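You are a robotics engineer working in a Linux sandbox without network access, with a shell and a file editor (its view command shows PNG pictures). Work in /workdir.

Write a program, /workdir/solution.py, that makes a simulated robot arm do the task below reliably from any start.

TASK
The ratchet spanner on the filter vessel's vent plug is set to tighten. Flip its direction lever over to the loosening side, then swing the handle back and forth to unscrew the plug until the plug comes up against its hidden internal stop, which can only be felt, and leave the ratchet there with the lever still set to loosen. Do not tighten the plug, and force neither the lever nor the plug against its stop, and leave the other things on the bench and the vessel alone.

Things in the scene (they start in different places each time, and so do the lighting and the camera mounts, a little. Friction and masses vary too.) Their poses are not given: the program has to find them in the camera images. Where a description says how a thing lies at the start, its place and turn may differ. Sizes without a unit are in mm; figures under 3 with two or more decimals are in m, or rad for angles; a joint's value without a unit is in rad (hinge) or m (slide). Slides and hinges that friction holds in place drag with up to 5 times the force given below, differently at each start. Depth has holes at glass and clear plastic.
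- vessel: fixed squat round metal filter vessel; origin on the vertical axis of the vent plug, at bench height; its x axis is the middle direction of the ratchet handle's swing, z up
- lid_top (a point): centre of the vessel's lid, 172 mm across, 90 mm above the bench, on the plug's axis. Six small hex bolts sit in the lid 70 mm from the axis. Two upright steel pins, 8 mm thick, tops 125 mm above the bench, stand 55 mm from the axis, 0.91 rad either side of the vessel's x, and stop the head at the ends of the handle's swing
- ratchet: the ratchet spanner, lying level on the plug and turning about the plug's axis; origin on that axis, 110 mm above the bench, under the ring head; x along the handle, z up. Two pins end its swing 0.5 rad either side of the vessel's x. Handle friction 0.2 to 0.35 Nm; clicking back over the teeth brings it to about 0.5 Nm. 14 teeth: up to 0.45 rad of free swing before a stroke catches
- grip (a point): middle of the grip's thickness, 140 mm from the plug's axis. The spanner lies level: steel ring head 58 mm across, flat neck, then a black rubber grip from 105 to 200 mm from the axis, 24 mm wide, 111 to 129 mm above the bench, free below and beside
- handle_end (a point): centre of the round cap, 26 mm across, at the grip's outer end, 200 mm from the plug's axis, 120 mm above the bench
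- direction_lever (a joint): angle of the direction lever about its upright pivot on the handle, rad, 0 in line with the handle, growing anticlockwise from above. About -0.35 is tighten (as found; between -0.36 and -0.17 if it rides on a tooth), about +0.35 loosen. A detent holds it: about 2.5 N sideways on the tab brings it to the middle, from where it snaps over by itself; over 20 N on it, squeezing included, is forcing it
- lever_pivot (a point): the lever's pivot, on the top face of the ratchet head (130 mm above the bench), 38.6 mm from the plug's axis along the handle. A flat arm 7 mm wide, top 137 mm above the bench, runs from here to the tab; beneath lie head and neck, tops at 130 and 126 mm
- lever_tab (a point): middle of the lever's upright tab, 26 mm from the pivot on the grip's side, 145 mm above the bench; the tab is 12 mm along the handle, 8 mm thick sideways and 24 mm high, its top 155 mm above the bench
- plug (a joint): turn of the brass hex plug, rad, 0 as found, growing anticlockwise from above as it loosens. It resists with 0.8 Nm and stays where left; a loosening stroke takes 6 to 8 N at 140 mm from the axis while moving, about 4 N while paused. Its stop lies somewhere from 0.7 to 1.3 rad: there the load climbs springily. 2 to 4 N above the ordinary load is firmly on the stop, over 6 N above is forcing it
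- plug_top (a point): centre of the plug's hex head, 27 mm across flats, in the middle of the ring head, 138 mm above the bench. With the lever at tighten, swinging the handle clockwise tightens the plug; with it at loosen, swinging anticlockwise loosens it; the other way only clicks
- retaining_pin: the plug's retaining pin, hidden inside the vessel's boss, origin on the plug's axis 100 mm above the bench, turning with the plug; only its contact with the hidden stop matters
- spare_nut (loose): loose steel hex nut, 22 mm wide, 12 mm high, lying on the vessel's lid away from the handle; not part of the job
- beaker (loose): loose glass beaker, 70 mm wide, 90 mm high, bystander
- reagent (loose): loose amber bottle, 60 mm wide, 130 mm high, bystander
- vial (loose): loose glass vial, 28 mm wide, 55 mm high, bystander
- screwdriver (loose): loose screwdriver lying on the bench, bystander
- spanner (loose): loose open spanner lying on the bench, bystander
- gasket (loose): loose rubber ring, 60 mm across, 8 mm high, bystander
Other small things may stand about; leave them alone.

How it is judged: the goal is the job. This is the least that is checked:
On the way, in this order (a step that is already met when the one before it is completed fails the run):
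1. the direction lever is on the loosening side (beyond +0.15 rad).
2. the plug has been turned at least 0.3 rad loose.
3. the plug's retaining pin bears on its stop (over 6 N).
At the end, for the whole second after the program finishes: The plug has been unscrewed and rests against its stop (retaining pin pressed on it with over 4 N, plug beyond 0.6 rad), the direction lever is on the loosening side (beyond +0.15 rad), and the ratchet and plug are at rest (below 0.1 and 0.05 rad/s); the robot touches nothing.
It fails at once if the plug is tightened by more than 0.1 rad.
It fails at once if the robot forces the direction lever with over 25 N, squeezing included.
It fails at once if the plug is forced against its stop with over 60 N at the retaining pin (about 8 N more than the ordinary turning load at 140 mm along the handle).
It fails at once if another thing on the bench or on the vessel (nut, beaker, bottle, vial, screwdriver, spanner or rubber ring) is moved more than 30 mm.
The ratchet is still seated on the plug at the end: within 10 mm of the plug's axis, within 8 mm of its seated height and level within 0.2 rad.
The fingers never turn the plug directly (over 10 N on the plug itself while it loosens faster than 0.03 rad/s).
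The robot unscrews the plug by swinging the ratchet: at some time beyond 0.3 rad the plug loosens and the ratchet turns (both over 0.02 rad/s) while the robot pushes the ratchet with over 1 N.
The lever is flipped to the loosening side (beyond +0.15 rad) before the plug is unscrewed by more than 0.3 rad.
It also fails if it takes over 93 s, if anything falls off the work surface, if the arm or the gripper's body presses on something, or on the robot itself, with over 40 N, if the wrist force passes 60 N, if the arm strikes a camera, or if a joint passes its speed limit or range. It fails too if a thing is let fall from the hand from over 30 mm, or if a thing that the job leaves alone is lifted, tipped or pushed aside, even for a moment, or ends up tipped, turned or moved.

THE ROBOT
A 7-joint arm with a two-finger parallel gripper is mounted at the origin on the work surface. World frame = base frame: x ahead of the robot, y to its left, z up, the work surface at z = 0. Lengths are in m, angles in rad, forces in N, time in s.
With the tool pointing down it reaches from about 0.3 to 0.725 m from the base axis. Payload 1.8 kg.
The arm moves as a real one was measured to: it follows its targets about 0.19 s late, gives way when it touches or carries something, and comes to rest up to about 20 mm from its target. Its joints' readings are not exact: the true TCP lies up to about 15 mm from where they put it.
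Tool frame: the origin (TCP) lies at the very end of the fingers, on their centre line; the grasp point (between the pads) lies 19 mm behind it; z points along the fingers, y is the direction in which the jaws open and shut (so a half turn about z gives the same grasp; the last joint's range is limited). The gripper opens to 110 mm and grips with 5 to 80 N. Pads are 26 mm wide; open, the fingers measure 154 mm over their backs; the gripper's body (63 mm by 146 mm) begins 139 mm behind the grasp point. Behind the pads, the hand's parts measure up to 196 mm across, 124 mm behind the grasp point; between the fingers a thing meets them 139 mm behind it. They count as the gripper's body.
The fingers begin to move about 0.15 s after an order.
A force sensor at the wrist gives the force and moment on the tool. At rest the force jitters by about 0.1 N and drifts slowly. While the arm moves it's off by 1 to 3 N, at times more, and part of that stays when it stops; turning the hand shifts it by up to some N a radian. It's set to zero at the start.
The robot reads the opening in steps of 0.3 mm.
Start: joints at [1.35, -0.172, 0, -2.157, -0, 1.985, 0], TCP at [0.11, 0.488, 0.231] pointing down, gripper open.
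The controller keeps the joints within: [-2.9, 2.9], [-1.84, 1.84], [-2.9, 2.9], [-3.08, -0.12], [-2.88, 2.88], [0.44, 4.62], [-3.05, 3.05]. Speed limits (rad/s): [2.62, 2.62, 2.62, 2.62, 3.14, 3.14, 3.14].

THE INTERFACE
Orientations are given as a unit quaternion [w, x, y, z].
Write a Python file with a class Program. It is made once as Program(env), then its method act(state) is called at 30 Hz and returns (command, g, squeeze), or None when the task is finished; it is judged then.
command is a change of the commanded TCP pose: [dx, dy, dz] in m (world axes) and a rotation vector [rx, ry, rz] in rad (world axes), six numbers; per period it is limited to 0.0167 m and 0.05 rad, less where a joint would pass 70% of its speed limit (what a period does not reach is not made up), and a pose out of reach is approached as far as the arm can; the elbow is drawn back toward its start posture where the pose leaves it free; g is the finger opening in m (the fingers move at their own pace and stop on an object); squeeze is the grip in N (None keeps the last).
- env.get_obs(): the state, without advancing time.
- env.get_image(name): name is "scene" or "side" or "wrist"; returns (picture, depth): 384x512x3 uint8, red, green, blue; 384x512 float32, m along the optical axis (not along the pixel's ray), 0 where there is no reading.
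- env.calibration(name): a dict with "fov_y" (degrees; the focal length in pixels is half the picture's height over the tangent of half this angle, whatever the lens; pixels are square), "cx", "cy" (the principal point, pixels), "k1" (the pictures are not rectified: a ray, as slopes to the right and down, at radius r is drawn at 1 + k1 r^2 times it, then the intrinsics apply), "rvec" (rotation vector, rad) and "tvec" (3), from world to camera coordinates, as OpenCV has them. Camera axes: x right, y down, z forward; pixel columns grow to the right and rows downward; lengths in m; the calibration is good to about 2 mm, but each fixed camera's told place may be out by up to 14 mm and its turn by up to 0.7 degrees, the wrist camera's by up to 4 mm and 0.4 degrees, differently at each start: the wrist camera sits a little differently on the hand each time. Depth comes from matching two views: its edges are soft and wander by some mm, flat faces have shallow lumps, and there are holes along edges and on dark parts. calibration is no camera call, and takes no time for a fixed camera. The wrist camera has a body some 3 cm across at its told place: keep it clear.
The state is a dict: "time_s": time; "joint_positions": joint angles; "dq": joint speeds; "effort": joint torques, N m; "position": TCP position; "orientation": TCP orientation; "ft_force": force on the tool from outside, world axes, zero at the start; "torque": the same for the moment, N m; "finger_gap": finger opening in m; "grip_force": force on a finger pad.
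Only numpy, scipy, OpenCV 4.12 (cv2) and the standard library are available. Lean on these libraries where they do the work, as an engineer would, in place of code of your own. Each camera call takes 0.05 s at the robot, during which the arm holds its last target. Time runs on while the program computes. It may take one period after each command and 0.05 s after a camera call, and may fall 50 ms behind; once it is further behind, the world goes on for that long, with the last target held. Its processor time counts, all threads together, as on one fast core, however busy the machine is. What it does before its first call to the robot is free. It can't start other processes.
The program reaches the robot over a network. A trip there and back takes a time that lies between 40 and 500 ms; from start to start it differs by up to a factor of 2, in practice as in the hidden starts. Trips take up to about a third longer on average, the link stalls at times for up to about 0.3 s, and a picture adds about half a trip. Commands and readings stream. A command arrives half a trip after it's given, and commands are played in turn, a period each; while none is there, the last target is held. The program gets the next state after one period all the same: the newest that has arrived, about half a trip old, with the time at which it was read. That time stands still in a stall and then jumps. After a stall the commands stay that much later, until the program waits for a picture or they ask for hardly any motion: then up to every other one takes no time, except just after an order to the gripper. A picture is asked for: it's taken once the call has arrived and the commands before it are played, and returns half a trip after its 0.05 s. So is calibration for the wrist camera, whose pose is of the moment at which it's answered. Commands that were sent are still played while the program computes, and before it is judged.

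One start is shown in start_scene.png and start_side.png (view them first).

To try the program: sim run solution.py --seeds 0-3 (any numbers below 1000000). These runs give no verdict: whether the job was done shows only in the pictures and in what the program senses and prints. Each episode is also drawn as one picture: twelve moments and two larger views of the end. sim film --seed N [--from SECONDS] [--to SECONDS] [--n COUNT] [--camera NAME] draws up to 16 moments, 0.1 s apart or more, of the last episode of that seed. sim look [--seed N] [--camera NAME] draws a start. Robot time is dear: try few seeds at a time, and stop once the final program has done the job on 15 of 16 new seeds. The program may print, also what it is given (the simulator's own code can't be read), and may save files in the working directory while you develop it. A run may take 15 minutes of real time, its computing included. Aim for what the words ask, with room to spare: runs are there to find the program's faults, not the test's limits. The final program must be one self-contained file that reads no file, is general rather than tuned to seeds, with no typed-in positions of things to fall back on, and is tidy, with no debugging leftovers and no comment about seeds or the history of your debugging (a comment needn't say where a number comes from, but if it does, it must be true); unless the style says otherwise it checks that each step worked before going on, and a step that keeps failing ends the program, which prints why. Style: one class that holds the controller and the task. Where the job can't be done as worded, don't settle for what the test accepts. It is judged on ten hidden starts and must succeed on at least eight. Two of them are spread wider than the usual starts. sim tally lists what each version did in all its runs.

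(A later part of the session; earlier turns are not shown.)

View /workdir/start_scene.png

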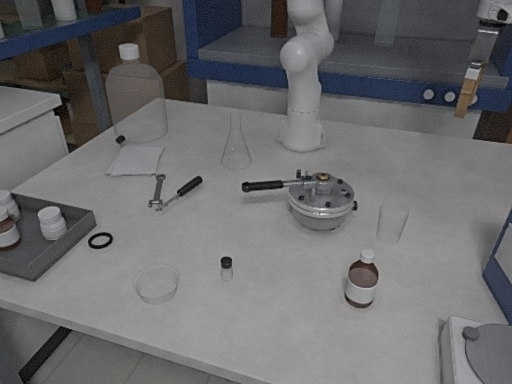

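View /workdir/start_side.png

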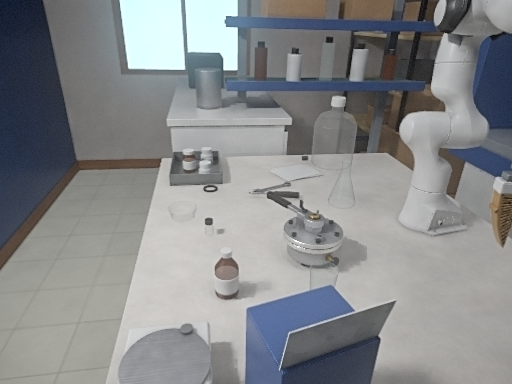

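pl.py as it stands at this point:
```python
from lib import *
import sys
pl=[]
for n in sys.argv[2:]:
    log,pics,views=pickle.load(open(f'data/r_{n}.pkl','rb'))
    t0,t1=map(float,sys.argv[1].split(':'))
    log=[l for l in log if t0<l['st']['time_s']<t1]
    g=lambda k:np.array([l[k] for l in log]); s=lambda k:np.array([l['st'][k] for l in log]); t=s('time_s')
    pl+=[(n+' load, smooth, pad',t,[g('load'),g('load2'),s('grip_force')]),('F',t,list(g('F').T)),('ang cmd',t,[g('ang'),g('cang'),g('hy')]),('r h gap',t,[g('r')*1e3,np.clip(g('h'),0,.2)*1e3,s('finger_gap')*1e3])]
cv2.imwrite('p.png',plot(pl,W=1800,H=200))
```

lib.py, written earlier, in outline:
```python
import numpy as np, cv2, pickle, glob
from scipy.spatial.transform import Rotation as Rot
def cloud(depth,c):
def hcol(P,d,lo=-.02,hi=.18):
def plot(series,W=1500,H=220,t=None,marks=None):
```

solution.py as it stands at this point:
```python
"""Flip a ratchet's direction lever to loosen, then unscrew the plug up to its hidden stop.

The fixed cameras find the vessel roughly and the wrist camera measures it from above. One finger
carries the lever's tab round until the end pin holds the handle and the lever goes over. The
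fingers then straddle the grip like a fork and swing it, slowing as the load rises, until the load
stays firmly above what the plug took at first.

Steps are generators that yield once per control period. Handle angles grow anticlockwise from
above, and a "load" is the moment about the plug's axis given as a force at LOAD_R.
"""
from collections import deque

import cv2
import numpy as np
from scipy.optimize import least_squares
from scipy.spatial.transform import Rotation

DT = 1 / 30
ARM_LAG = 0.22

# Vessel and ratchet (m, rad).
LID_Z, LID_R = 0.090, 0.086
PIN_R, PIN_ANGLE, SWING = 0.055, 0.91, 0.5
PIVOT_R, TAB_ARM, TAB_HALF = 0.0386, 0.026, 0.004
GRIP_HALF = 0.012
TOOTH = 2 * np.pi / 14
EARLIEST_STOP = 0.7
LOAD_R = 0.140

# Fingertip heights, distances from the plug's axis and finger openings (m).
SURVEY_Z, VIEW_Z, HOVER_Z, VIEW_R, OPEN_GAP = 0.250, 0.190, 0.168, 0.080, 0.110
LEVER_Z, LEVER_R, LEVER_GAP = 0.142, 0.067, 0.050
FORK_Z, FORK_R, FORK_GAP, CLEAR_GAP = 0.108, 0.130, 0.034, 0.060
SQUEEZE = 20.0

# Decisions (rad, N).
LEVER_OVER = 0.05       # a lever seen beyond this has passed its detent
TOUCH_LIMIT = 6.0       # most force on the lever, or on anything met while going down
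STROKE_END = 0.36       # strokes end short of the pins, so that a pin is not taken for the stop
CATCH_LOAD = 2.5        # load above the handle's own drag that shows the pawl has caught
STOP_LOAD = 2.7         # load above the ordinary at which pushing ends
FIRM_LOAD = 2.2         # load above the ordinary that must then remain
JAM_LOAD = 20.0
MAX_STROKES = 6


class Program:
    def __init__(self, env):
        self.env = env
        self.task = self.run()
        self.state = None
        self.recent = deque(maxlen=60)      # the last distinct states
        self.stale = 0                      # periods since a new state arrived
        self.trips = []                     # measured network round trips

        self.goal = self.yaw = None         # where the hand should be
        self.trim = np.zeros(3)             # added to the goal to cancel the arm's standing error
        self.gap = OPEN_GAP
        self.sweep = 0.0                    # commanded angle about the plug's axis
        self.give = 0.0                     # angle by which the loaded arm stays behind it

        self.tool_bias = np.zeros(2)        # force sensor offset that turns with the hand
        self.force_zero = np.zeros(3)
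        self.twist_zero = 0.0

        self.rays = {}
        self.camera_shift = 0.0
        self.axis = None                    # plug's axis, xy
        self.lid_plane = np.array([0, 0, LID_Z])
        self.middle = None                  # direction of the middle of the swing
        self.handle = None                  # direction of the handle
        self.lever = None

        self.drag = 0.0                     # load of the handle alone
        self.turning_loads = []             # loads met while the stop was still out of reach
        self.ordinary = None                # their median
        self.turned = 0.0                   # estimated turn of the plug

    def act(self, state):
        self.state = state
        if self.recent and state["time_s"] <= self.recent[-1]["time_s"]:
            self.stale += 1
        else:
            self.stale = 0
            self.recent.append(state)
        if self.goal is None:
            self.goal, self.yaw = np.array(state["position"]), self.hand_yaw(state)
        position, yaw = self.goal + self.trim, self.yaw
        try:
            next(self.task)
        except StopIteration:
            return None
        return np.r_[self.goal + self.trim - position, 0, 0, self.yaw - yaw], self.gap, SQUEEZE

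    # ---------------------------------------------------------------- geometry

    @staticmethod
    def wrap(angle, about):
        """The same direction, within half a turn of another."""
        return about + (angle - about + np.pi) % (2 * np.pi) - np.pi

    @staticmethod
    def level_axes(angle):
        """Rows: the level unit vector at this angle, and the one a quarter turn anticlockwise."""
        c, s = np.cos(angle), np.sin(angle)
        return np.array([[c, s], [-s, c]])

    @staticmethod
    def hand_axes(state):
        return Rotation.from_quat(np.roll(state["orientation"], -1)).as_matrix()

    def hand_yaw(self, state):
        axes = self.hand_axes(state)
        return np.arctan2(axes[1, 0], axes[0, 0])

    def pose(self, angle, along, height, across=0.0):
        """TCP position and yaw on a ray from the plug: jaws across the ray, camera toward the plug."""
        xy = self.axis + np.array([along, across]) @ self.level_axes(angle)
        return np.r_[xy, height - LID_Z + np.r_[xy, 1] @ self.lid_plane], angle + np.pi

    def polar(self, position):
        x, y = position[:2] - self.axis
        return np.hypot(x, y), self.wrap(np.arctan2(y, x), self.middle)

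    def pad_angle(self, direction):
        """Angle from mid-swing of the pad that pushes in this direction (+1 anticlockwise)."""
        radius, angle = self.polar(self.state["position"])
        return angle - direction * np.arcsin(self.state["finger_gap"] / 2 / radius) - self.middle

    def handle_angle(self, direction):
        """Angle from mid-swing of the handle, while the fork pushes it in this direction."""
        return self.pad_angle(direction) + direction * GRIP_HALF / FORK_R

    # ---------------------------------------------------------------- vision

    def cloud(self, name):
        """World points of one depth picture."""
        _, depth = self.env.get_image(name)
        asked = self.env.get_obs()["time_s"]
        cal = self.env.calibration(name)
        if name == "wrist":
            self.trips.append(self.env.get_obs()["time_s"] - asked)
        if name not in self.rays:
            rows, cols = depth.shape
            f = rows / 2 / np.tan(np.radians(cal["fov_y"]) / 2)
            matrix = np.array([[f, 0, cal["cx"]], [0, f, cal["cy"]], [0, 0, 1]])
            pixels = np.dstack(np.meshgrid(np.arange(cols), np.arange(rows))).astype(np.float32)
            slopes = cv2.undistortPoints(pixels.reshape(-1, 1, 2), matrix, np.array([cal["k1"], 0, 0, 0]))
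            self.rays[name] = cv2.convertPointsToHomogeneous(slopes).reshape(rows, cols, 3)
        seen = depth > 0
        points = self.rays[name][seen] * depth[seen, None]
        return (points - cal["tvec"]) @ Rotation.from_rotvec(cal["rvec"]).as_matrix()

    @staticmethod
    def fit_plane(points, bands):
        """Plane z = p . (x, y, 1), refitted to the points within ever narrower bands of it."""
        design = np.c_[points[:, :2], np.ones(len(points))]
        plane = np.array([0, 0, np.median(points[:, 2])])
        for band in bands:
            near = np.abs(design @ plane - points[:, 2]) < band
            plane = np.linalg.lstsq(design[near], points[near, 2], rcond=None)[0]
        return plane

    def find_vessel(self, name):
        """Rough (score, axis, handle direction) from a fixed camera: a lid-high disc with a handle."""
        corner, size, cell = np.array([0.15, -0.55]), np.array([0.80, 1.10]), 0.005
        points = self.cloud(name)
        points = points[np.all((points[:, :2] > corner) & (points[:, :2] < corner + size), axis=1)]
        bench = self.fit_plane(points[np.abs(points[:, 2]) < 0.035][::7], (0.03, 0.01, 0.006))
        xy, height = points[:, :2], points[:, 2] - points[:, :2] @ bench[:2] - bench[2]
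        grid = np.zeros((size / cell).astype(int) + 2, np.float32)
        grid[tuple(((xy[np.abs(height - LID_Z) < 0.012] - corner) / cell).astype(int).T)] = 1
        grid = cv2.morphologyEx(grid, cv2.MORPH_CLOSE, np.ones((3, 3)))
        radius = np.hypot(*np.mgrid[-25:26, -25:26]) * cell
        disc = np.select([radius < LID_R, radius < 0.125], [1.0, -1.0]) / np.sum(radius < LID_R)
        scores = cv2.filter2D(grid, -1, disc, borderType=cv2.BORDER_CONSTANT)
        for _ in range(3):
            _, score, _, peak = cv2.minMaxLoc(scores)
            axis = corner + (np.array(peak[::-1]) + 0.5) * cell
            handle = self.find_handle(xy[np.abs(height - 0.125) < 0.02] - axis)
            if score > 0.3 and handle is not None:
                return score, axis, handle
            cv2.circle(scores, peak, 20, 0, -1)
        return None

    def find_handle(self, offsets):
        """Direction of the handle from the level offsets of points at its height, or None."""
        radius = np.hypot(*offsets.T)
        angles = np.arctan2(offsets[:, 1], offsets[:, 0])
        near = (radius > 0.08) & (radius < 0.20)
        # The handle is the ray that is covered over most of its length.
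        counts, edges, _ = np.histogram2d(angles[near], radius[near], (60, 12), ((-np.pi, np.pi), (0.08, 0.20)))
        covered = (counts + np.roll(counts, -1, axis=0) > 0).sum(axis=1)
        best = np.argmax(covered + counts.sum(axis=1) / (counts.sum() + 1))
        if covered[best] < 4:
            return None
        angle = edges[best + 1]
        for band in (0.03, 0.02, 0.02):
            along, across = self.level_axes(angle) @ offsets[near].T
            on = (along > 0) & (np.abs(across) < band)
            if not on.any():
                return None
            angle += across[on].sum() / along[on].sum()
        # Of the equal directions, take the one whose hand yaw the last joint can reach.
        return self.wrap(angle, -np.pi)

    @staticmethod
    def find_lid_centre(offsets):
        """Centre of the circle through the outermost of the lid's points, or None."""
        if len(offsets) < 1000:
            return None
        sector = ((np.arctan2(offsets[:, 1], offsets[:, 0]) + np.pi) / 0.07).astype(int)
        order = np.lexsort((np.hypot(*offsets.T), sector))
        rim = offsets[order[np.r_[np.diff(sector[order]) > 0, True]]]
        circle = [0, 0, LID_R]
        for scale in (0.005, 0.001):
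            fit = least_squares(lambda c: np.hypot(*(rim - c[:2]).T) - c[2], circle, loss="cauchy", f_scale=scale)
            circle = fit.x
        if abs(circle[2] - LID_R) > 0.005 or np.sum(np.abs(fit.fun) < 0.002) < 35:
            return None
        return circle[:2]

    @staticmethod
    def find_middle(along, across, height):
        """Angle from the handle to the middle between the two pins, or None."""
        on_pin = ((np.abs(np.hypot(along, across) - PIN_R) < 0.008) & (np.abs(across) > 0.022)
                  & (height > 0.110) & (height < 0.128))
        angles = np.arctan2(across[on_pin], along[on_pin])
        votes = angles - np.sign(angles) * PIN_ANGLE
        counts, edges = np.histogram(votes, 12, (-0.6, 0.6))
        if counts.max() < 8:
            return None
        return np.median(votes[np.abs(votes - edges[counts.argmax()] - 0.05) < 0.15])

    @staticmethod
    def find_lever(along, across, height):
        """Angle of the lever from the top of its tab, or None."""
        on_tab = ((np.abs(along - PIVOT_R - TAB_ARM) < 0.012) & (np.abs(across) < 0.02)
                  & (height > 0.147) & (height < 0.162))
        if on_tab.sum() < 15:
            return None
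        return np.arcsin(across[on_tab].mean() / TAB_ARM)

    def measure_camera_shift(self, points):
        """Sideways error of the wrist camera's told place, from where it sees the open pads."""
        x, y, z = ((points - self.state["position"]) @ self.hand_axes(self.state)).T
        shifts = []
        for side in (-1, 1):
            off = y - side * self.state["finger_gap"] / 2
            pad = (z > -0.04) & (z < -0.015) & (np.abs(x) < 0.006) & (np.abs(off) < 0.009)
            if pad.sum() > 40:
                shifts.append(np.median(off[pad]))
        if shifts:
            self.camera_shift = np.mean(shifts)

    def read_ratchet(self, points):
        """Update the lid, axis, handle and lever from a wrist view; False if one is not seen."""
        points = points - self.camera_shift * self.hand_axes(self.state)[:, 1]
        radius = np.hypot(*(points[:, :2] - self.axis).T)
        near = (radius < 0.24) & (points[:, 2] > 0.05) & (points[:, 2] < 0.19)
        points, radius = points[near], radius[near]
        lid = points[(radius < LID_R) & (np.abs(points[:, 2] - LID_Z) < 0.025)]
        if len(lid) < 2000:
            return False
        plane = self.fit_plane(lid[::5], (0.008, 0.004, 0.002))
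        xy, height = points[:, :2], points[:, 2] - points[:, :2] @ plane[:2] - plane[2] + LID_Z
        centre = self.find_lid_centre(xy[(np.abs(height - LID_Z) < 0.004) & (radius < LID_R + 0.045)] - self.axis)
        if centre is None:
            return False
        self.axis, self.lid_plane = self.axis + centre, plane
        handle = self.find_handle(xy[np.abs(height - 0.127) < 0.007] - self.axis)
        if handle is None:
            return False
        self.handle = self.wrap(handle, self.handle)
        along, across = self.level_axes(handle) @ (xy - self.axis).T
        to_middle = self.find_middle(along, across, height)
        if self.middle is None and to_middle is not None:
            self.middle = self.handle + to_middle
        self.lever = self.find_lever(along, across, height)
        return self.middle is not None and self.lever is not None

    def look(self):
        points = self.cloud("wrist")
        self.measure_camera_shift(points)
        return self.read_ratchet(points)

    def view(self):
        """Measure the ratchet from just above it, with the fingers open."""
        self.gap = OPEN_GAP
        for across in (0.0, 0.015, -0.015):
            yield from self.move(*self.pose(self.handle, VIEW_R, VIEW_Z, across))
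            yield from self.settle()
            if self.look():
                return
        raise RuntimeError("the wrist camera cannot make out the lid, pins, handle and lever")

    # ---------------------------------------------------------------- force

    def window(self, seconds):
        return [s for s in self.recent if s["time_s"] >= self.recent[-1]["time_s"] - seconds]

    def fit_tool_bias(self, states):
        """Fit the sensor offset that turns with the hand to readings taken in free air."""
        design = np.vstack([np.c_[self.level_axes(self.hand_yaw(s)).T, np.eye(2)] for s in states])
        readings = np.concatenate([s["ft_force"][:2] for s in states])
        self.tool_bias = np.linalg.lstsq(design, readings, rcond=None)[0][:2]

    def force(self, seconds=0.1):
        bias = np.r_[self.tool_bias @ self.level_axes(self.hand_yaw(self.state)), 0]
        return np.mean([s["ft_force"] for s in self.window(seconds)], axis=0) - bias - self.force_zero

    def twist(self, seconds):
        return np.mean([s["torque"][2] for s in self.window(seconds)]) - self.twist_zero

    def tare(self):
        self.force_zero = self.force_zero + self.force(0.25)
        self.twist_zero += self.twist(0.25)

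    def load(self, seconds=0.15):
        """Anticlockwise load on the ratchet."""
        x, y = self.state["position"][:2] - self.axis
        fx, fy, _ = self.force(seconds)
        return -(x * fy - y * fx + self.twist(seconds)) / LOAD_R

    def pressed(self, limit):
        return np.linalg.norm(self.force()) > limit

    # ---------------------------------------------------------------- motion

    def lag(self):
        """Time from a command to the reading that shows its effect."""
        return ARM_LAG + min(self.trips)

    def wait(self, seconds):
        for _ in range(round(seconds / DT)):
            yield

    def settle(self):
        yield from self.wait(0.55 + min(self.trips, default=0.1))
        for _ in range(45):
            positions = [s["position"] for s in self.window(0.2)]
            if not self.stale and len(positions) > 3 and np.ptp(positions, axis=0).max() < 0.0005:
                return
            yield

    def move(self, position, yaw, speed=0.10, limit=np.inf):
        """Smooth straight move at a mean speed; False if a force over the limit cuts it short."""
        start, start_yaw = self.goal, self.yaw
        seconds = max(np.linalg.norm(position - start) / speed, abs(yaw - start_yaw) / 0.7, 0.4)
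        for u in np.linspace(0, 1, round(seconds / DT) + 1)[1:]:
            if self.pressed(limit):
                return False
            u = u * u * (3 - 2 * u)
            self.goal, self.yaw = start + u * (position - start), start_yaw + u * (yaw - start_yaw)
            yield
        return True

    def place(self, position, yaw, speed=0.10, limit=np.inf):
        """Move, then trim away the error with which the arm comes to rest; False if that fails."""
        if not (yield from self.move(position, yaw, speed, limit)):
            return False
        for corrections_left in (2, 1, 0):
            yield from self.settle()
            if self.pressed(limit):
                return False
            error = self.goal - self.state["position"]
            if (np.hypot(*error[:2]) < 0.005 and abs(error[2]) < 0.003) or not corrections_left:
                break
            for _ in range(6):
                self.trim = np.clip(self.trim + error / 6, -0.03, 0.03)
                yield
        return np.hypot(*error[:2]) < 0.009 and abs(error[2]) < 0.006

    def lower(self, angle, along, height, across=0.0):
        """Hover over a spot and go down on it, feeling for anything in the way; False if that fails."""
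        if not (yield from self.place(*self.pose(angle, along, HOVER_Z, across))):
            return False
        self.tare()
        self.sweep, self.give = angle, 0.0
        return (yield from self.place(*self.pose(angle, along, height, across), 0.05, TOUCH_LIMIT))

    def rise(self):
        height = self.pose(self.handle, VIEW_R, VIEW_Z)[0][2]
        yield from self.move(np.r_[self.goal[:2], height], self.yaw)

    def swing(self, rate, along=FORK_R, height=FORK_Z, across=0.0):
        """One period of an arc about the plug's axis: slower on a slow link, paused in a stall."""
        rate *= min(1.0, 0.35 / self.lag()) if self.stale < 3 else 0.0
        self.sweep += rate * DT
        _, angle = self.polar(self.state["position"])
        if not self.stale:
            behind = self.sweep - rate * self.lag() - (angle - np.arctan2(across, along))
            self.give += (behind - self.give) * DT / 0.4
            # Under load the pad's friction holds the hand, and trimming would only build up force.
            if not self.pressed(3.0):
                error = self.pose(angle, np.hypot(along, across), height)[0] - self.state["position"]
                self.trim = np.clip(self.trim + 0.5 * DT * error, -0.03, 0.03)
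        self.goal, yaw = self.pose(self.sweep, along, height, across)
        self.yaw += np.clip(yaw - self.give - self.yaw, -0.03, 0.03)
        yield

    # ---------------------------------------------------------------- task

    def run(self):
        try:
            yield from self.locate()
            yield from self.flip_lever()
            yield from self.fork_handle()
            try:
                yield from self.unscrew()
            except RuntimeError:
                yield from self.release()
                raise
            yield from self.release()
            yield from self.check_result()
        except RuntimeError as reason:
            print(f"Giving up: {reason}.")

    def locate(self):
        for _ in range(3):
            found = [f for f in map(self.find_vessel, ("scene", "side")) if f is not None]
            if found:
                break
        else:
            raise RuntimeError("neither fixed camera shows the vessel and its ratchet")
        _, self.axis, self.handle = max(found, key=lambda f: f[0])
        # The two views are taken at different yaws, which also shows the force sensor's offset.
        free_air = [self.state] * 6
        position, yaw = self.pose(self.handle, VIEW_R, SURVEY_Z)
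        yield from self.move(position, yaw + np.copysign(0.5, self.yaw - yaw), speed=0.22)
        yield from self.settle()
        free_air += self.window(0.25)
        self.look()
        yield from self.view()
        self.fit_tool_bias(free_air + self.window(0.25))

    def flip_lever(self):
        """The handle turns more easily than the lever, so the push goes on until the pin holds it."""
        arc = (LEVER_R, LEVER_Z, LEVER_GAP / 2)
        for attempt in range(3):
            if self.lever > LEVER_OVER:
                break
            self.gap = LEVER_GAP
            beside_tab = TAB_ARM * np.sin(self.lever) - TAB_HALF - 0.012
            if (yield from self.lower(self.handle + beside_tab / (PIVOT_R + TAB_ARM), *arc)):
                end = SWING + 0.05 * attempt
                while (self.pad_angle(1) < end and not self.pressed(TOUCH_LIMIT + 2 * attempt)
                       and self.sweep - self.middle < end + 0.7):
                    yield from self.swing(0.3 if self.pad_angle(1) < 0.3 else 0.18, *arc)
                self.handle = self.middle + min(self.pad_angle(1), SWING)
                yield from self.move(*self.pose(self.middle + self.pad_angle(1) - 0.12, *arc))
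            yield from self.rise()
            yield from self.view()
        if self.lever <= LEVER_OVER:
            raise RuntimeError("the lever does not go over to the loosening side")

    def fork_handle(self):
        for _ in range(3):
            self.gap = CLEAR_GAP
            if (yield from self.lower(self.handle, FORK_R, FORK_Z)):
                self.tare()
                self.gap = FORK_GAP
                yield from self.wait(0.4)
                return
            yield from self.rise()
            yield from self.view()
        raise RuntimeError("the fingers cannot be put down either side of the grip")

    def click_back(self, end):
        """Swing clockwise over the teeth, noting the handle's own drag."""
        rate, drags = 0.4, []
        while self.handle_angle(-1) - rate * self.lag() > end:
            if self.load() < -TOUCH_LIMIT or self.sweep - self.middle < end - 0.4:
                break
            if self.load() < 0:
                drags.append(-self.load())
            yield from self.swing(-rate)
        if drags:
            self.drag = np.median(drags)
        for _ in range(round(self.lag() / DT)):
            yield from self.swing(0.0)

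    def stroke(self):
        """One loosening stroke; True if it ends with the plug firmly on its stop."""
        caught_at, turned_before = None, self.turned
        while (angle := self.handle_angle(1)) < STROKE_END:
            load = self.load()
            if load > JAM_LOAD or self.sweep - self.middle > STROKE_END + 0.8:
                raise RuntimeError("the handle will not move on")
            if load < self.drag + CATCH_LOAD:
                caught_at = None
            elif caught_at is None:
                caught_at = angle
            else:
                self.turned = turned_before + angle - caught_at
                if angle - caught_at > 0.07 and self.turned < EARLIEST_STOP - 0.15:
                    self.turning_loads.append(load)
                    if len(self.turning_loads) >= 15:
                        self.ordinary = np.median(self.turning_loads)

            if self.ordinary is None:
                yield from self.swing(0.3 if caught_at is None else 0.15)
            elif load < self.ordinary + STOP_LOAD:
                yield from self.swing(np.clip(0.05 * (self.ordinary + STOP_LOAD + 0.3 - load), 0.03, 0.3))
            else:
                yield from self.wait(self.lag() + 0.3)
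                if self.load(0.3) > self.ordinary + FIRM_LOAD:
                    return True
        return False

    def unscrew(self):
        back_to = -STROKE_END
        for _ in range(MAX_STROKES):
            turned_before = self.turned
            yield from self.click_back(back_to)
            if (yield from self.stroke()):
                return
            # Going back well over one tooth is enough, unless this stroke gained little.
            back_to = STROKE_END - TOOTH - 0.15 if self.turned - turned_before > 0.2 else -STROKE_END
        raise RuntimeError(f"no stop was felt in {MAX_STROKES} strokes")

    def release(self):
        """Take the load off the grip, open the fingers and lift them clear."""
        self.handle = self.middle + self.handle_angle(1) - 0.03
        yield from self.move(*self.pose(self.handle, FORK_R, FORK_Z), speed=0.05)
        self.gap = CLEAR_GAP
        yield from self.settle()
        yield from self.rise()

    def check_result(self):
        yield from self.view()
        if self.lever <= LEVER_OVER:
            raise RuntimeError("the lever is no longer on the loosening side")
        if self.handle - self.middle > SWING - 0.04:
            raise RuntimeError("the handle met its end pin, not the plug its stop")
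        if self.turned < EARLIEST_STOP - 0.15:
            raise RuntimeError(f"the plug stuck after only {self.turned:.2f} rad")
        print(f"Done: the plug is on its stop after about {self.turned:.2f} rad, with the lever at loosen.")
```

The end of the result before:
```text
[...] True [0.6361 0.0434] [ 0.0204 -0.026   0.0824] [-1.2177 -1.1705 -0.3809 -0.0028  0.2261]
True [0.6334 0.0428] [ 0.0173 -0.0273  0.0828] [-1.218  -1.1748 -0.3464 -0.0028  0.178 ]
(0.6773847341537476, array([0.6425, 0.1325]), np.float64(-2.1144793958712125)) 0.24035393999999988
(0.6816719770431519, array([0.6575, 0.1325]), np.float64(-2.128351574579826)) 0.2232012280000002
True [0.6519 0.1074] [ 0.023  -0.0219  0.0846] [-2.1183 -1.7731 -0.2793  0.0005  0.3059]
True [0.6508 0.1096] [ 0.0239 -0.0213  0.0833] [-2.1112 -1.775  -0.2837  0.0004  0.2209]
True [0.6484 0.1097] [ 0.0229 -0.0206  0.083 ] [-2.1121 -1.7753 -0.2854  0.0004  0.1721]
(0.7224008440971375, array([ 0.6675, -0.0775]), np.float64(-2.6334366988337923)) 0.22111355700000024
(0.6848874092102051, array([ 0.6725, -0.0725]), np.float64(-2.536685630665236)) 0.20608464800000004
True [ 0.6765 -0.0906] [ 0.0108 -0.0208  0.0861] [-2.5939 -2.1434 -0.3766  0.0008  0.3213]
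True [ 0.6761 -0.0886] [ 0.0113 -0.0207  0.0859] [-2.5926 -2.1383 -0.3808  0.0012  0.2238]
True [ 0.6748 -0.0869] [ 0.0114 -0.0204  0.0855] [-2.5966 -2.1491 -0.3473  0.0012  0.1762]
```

```bash
cd /workdir; cat solution.py tail.py > dev.py; sim run dev.py --seeds 2-4 | tee out.txt; python3 pl.py 6:94 $(grep -oP 'log \K\d+' out.txt)
```

View /workdir/p.png

```text
seed 2: ran (42.27 s, 0.15 s of it while the program computed)
  peaks (forces smoothed over 0.04 s; joint_speed as a share of its limit): {'wrist_N': 12.47, 'joint_speed': 0.29}
  printed:
       view t=4.8 axis [0.6523 0.1072] mid -1.79 handle -0.327 lever -0.31 shift 0.5
       view t=6.4 axis [0.6495 0.1084] mid -1.79 handle -0.319 lever -0.31 shift 0.5
       view t=15.6 axis [0.6514 0.1062] mid -1.79 handle 0.520 lever 0.28 shift 0.2
       stroke t=29.1 turned 0.72 drag 0.9 ord 7.25 load 6.6 angle 0.36
       stroke t=36.9 turned 0.90 drag 0.7 ord 7.25 load 10.1 angle 0.10
       view t=40.6 axis [0.6499 0.1075] mid -1.79 handle 0.027 lever 0.28 shift 0.9
    Done: the plug is on its stop after about 0.90 rad, with the lever at loosen.
       log 22547650 trips [0.05  0.042 0.05  0.042] peak above ord 2.9
seed 3: ran (40.02 s, 0.15 s of it while the program computed)
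  peaks (forces smoothed over 0.04 s; joint_speed as a share of its limit): {'wrist_N': 13.49, 'joint_speed': 0.35}
  printed:
       view t=3.5 axis [0.4643 0.0704] mid -1.58 handle -0.059 lever -0.42 shift -0.0
       view t=5.5 axis [0.4622 0.0703] mid -1.58 handle -0.058 lever -0.37 shift -0.5
       view t=13.6 axis [0.4621 0.0684] mid -1.58 handle 0.508 lever 0.28 shift 0.0
       stroke t=26.8 turned 0.72 drag 0.8 ord 6.74 load 6.7 angle 0.36
       stroke t=35.0 turned 0.95 drag 0.9 ord 6.74 load 9.6 angle 0.16
       view t=38.4 axis [0.461  0.0698] mid -1.58 handle 0.074 lever 0.31 shift 0.0
    Done: the plug is on its stop after about 0.95 rad, with the lever at loosen.
       log 22547323 trips [0.042 0.033 0.05  0.042] peak above ord 2.8
seed 4: ran (41.94 s, 0.2 s of it while the program computed)
  peaks (forces smoothed over 0.04 s; joint_speed as a share of its limit): {'wrist_N': 13.16, 'joint_speed': 0.32}
  printed:
       view t=3.5 axis [0.4841 0.161 ] mid -1.57 handle -0.080 lever -0.28 shift 0.1
       view t=5.6 axis [0.4825 0.1622] mid -1.57 handle -0.084 lever -0.29 shift -0.0
       view t=14.7 axis [0.4825 0.1595] mid -1.57 handle 0.515 lever 0.30 shift -0.2
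       stroke t=28.4 turned 0.72 drag 1.0 ord 7.24 load 7.1 angle 0.36
       stroke t=36.5 turned 0.95 drag 1.1 ord 7.24 load 10.1 angle 0.16
       view t=40.2 axis [0.4816 0.1603] mid -1.57 handle 0.084 lever 0.31 shift 0.2
    Done: the plug is on its stop after about 0.95 rad, with the lever at loosen.
       log 22547619 trips [0.067 0.067 0.067 0.067] peak above ord 2.9
seed 2 drawn, picture: /workdir/pics/film_14_2.png
seed 3 drawn, picture: /workdir/pics/film_14_3.png
seed 4 drawn, picture: /workdir/pics/film_14_4.png
3 run
```

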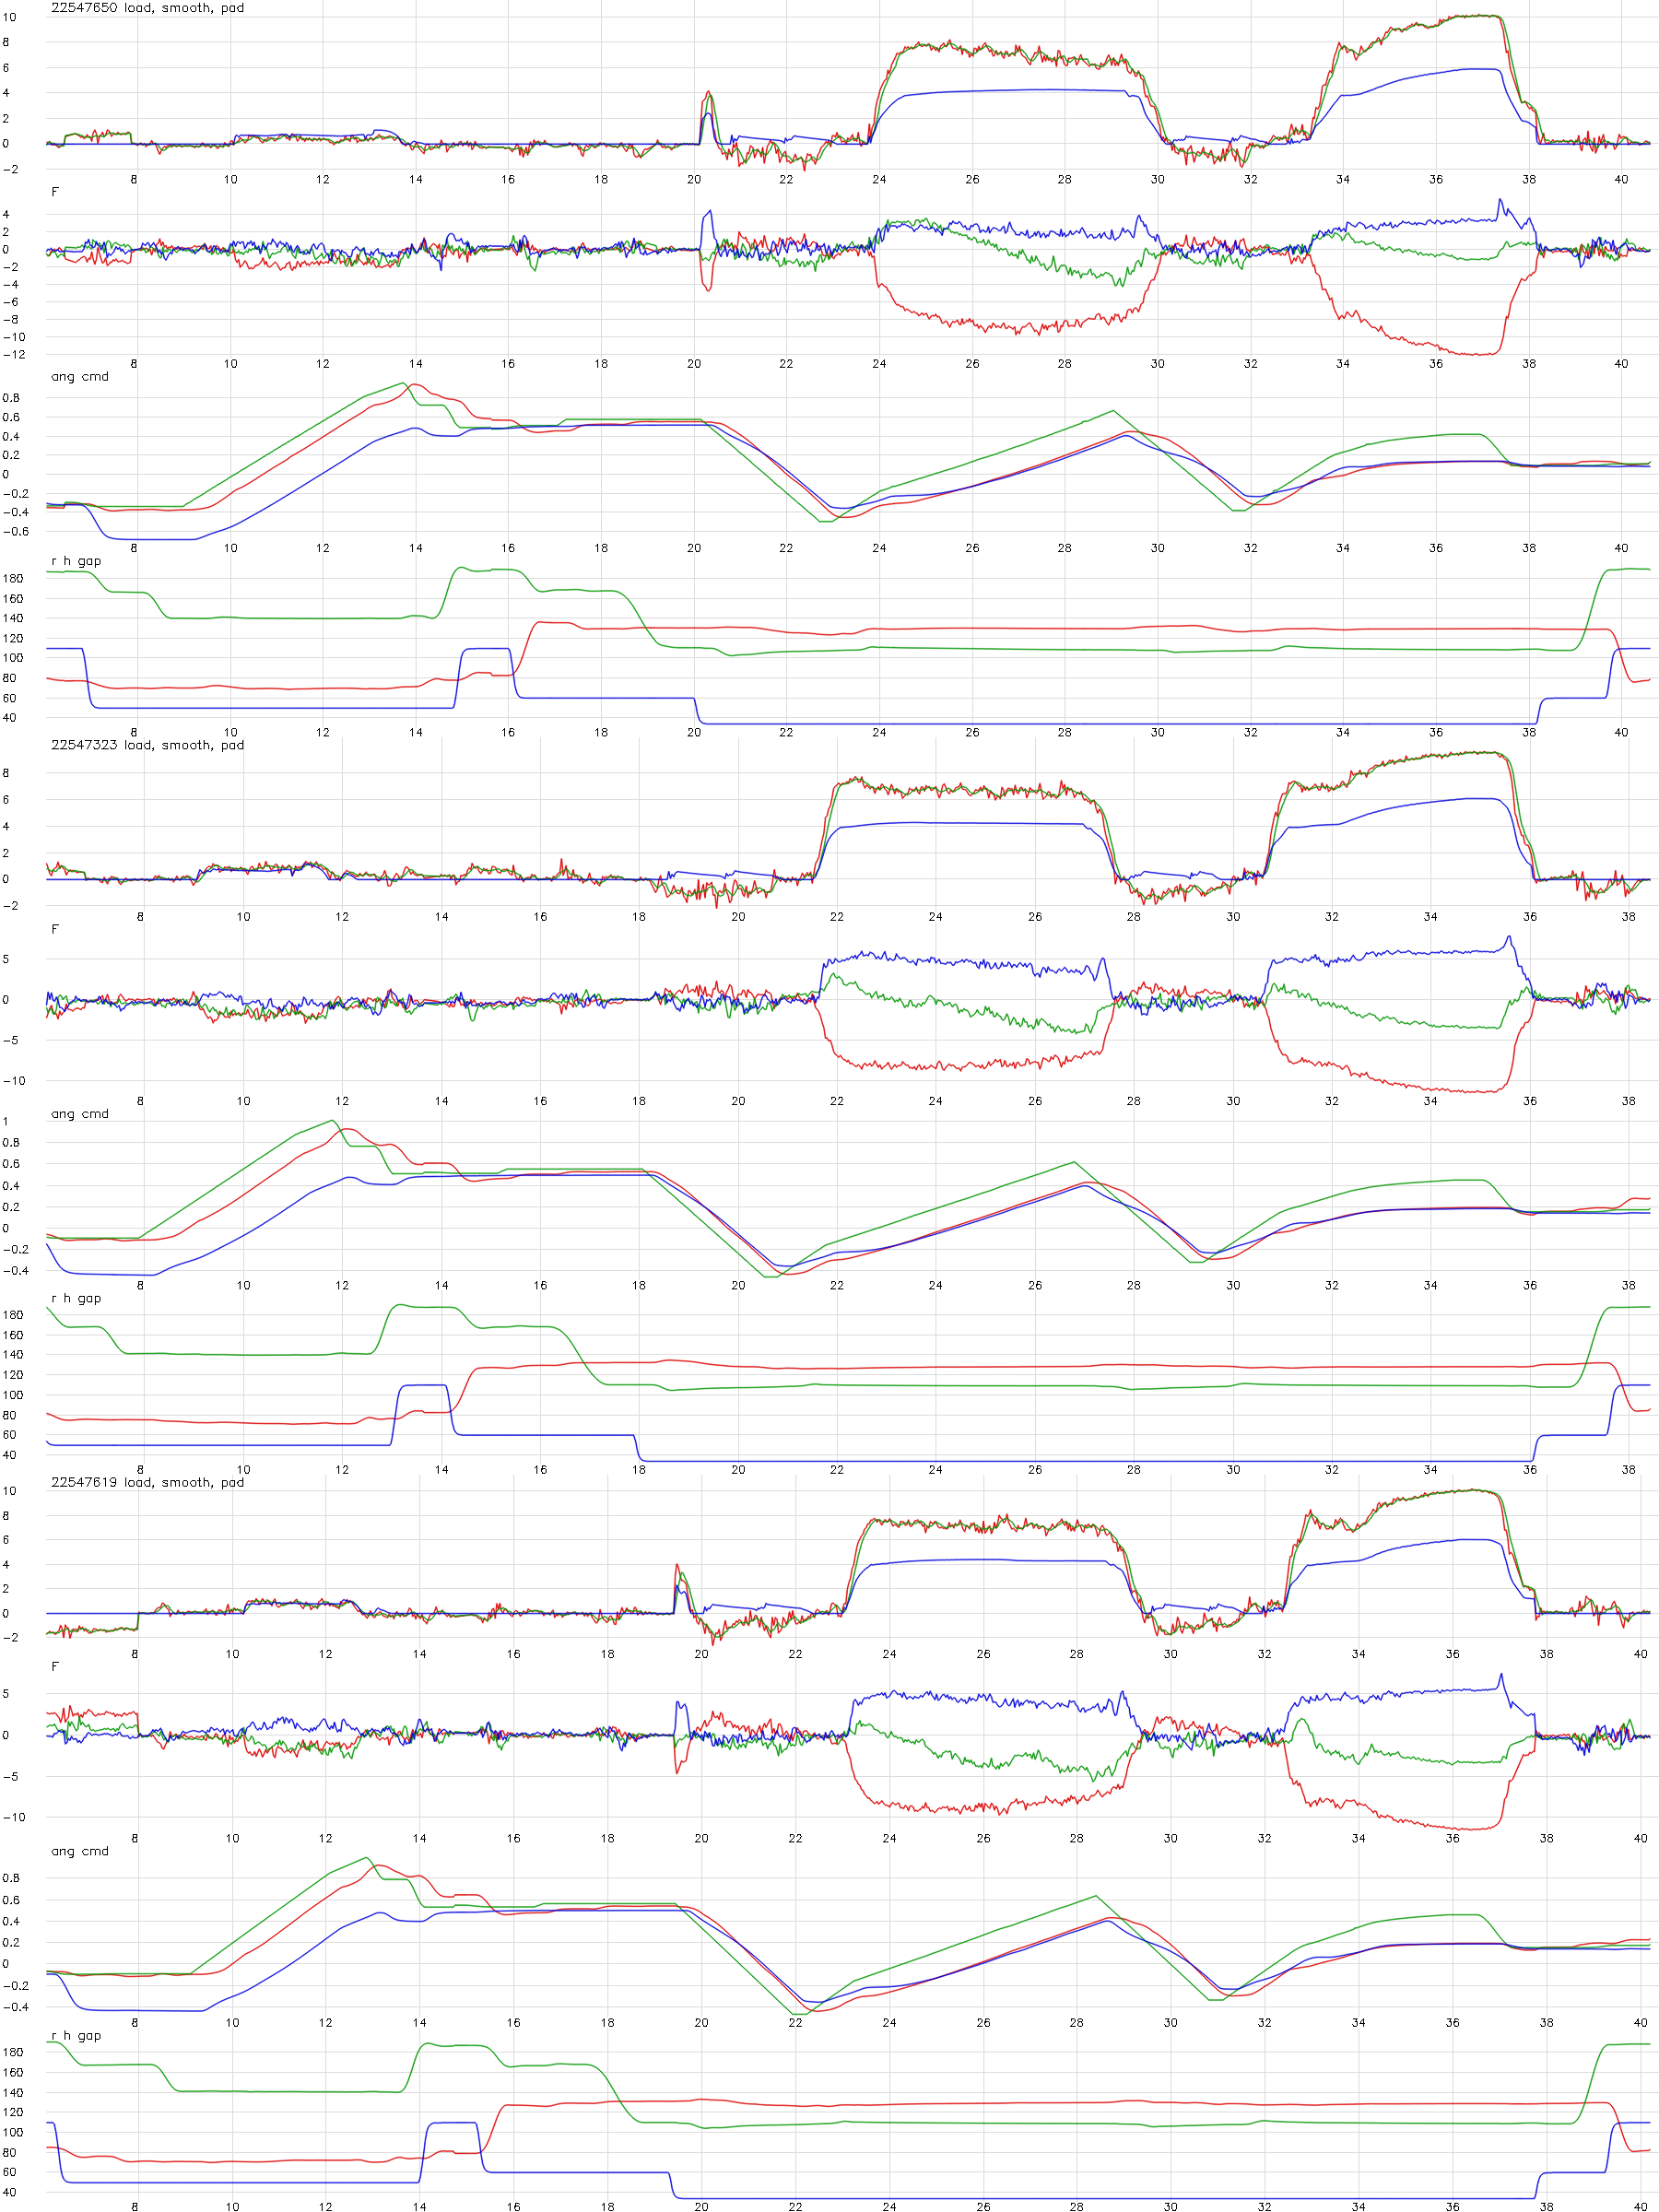

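```bash
cd /workdir; python3 - <<'E'
s=open('solution.py').read()
s=s.replace("STOP_LOAD = 2.7 ","STOP_LOAD = 2.5 ").replace("FIRM_LOAD = 2.2 ","FIRM_LOAD = 2.0 ")
s=s.replace("""            if (yield from self.lower(self.handle, FORK_R, FORK_Z)):""","""            # A little clockwise of the grip, so that closing does not press the handle on its pin.
            if (yield from self.lower(self.handle - 0.03, FORK_R, FORK_Z)):""")
open('solution.py','w').write(s)
E
cat solution.py tail.py > dev.py; cp dev.py reload_test.py; cat >> reload_test.py <<'E'
    def check_result(s):
        yield from super().check_result()
        yield from s.wait(3); s.look()
        yield from s.fork_handle()
        while s.load()<s.ordinary+4: yield from s.swing(0.05)
        yield from s.release(); yield from s.view()
E
sim run reload_test.py --seeds 5 | tee out.txt; python3 - $(grep -oP 'log \K\d+' out.txt) <<'E'
from lib import *
import sys
log,pics,views=pickle.load(open(f'data/r_{sys.argv[1]}.pkl','rb'))
log=[l for l in log if l['st']['time_s']>18]
g=lambda k:np.array([l[k] for l in log]); s=lambda k:np.array([l['st'][k] for l in log]); t=s('time_s')
im=np.full((600,1500,3),255,np.uint8)
col=cv2.applyColorMap(np.linspace(0,255,len(t)).astype(np.uint8),cv2.COLORMAP_TURBO)[:,0]
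for a in np.arange(-.5,.51,.05): cv2.line(im,(int(750+a*1400),0),(int(750+a*1400),600),(220,220,220)); cv2.putText(im,'%.2f'%a,(int(735+a*1400),595),0,.4,(0,0,0))
for a,f,c in zip(g('ang'),s('grip_force'),col): cv2.circle(im,(int(750+a*1400),int(570-f*75)),2,c.tolist(),-1)
cv2.imwrite('p.png',np.vstack([im,plot([('load pad',t,[g('load2'),s('grip_force')]),('ang',t,[g('ang'),g('cang')])])]))
E
```

View /workdir/p.png

View /workdir/pics/film_14_3.png

```text
seed 5: ran (63.43 s, 0.2 s of it while the program computed)
  peaks (forces smoothed over 0.04 s; joint_speed as a share of its limit): {'wrist_N': 14.24, 'joint_speed': 0.31}
  printed:
       view t=4.7 axis [0.6633 0.0664] mid -1.37 handle -0.286 lever -0.25 shift 0.8
       view t=6.4 axis [0.6611 0.068 ] mid -1.37 handle -0.294 lever -0.23 shift 0.9
       view t=15.3 axis [0.6589 0.066 ] mid -1.37 handle 0.491 lever 0.35 shift 1.2
       stroke t=29.1 turned 0.72 drag 1.1 ord 6.46 load 6.8 angle 0.36
       stroke t=37.1 turned 0.90 drag 0.8 ord 6.46 load 9.3 angle 0.09
       view t=41.0 axis [0.6604 0.0677] mid -1.37 handle -0.002 lever 0.28 shift 0.7
    Done: the plug is on its stop after about 0.90 rad, with the lever at loosen.
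       view t=44.2 axis [0.6601 0.0676] mid -1.37 handle -0.001 lever 0.29 shift 0.8
       view t=61.8 axis [0.6599 0.0677] mid -1.37 handle 0.012 lever 0.30 shift 0.7
       log 22567077 trips [0.042 0.05  0.05  0.042 0.042 0.033] peak above ord 4.5
seed 5 drawn, picture: /workdir/pics/film_15_5.png
1 run
```

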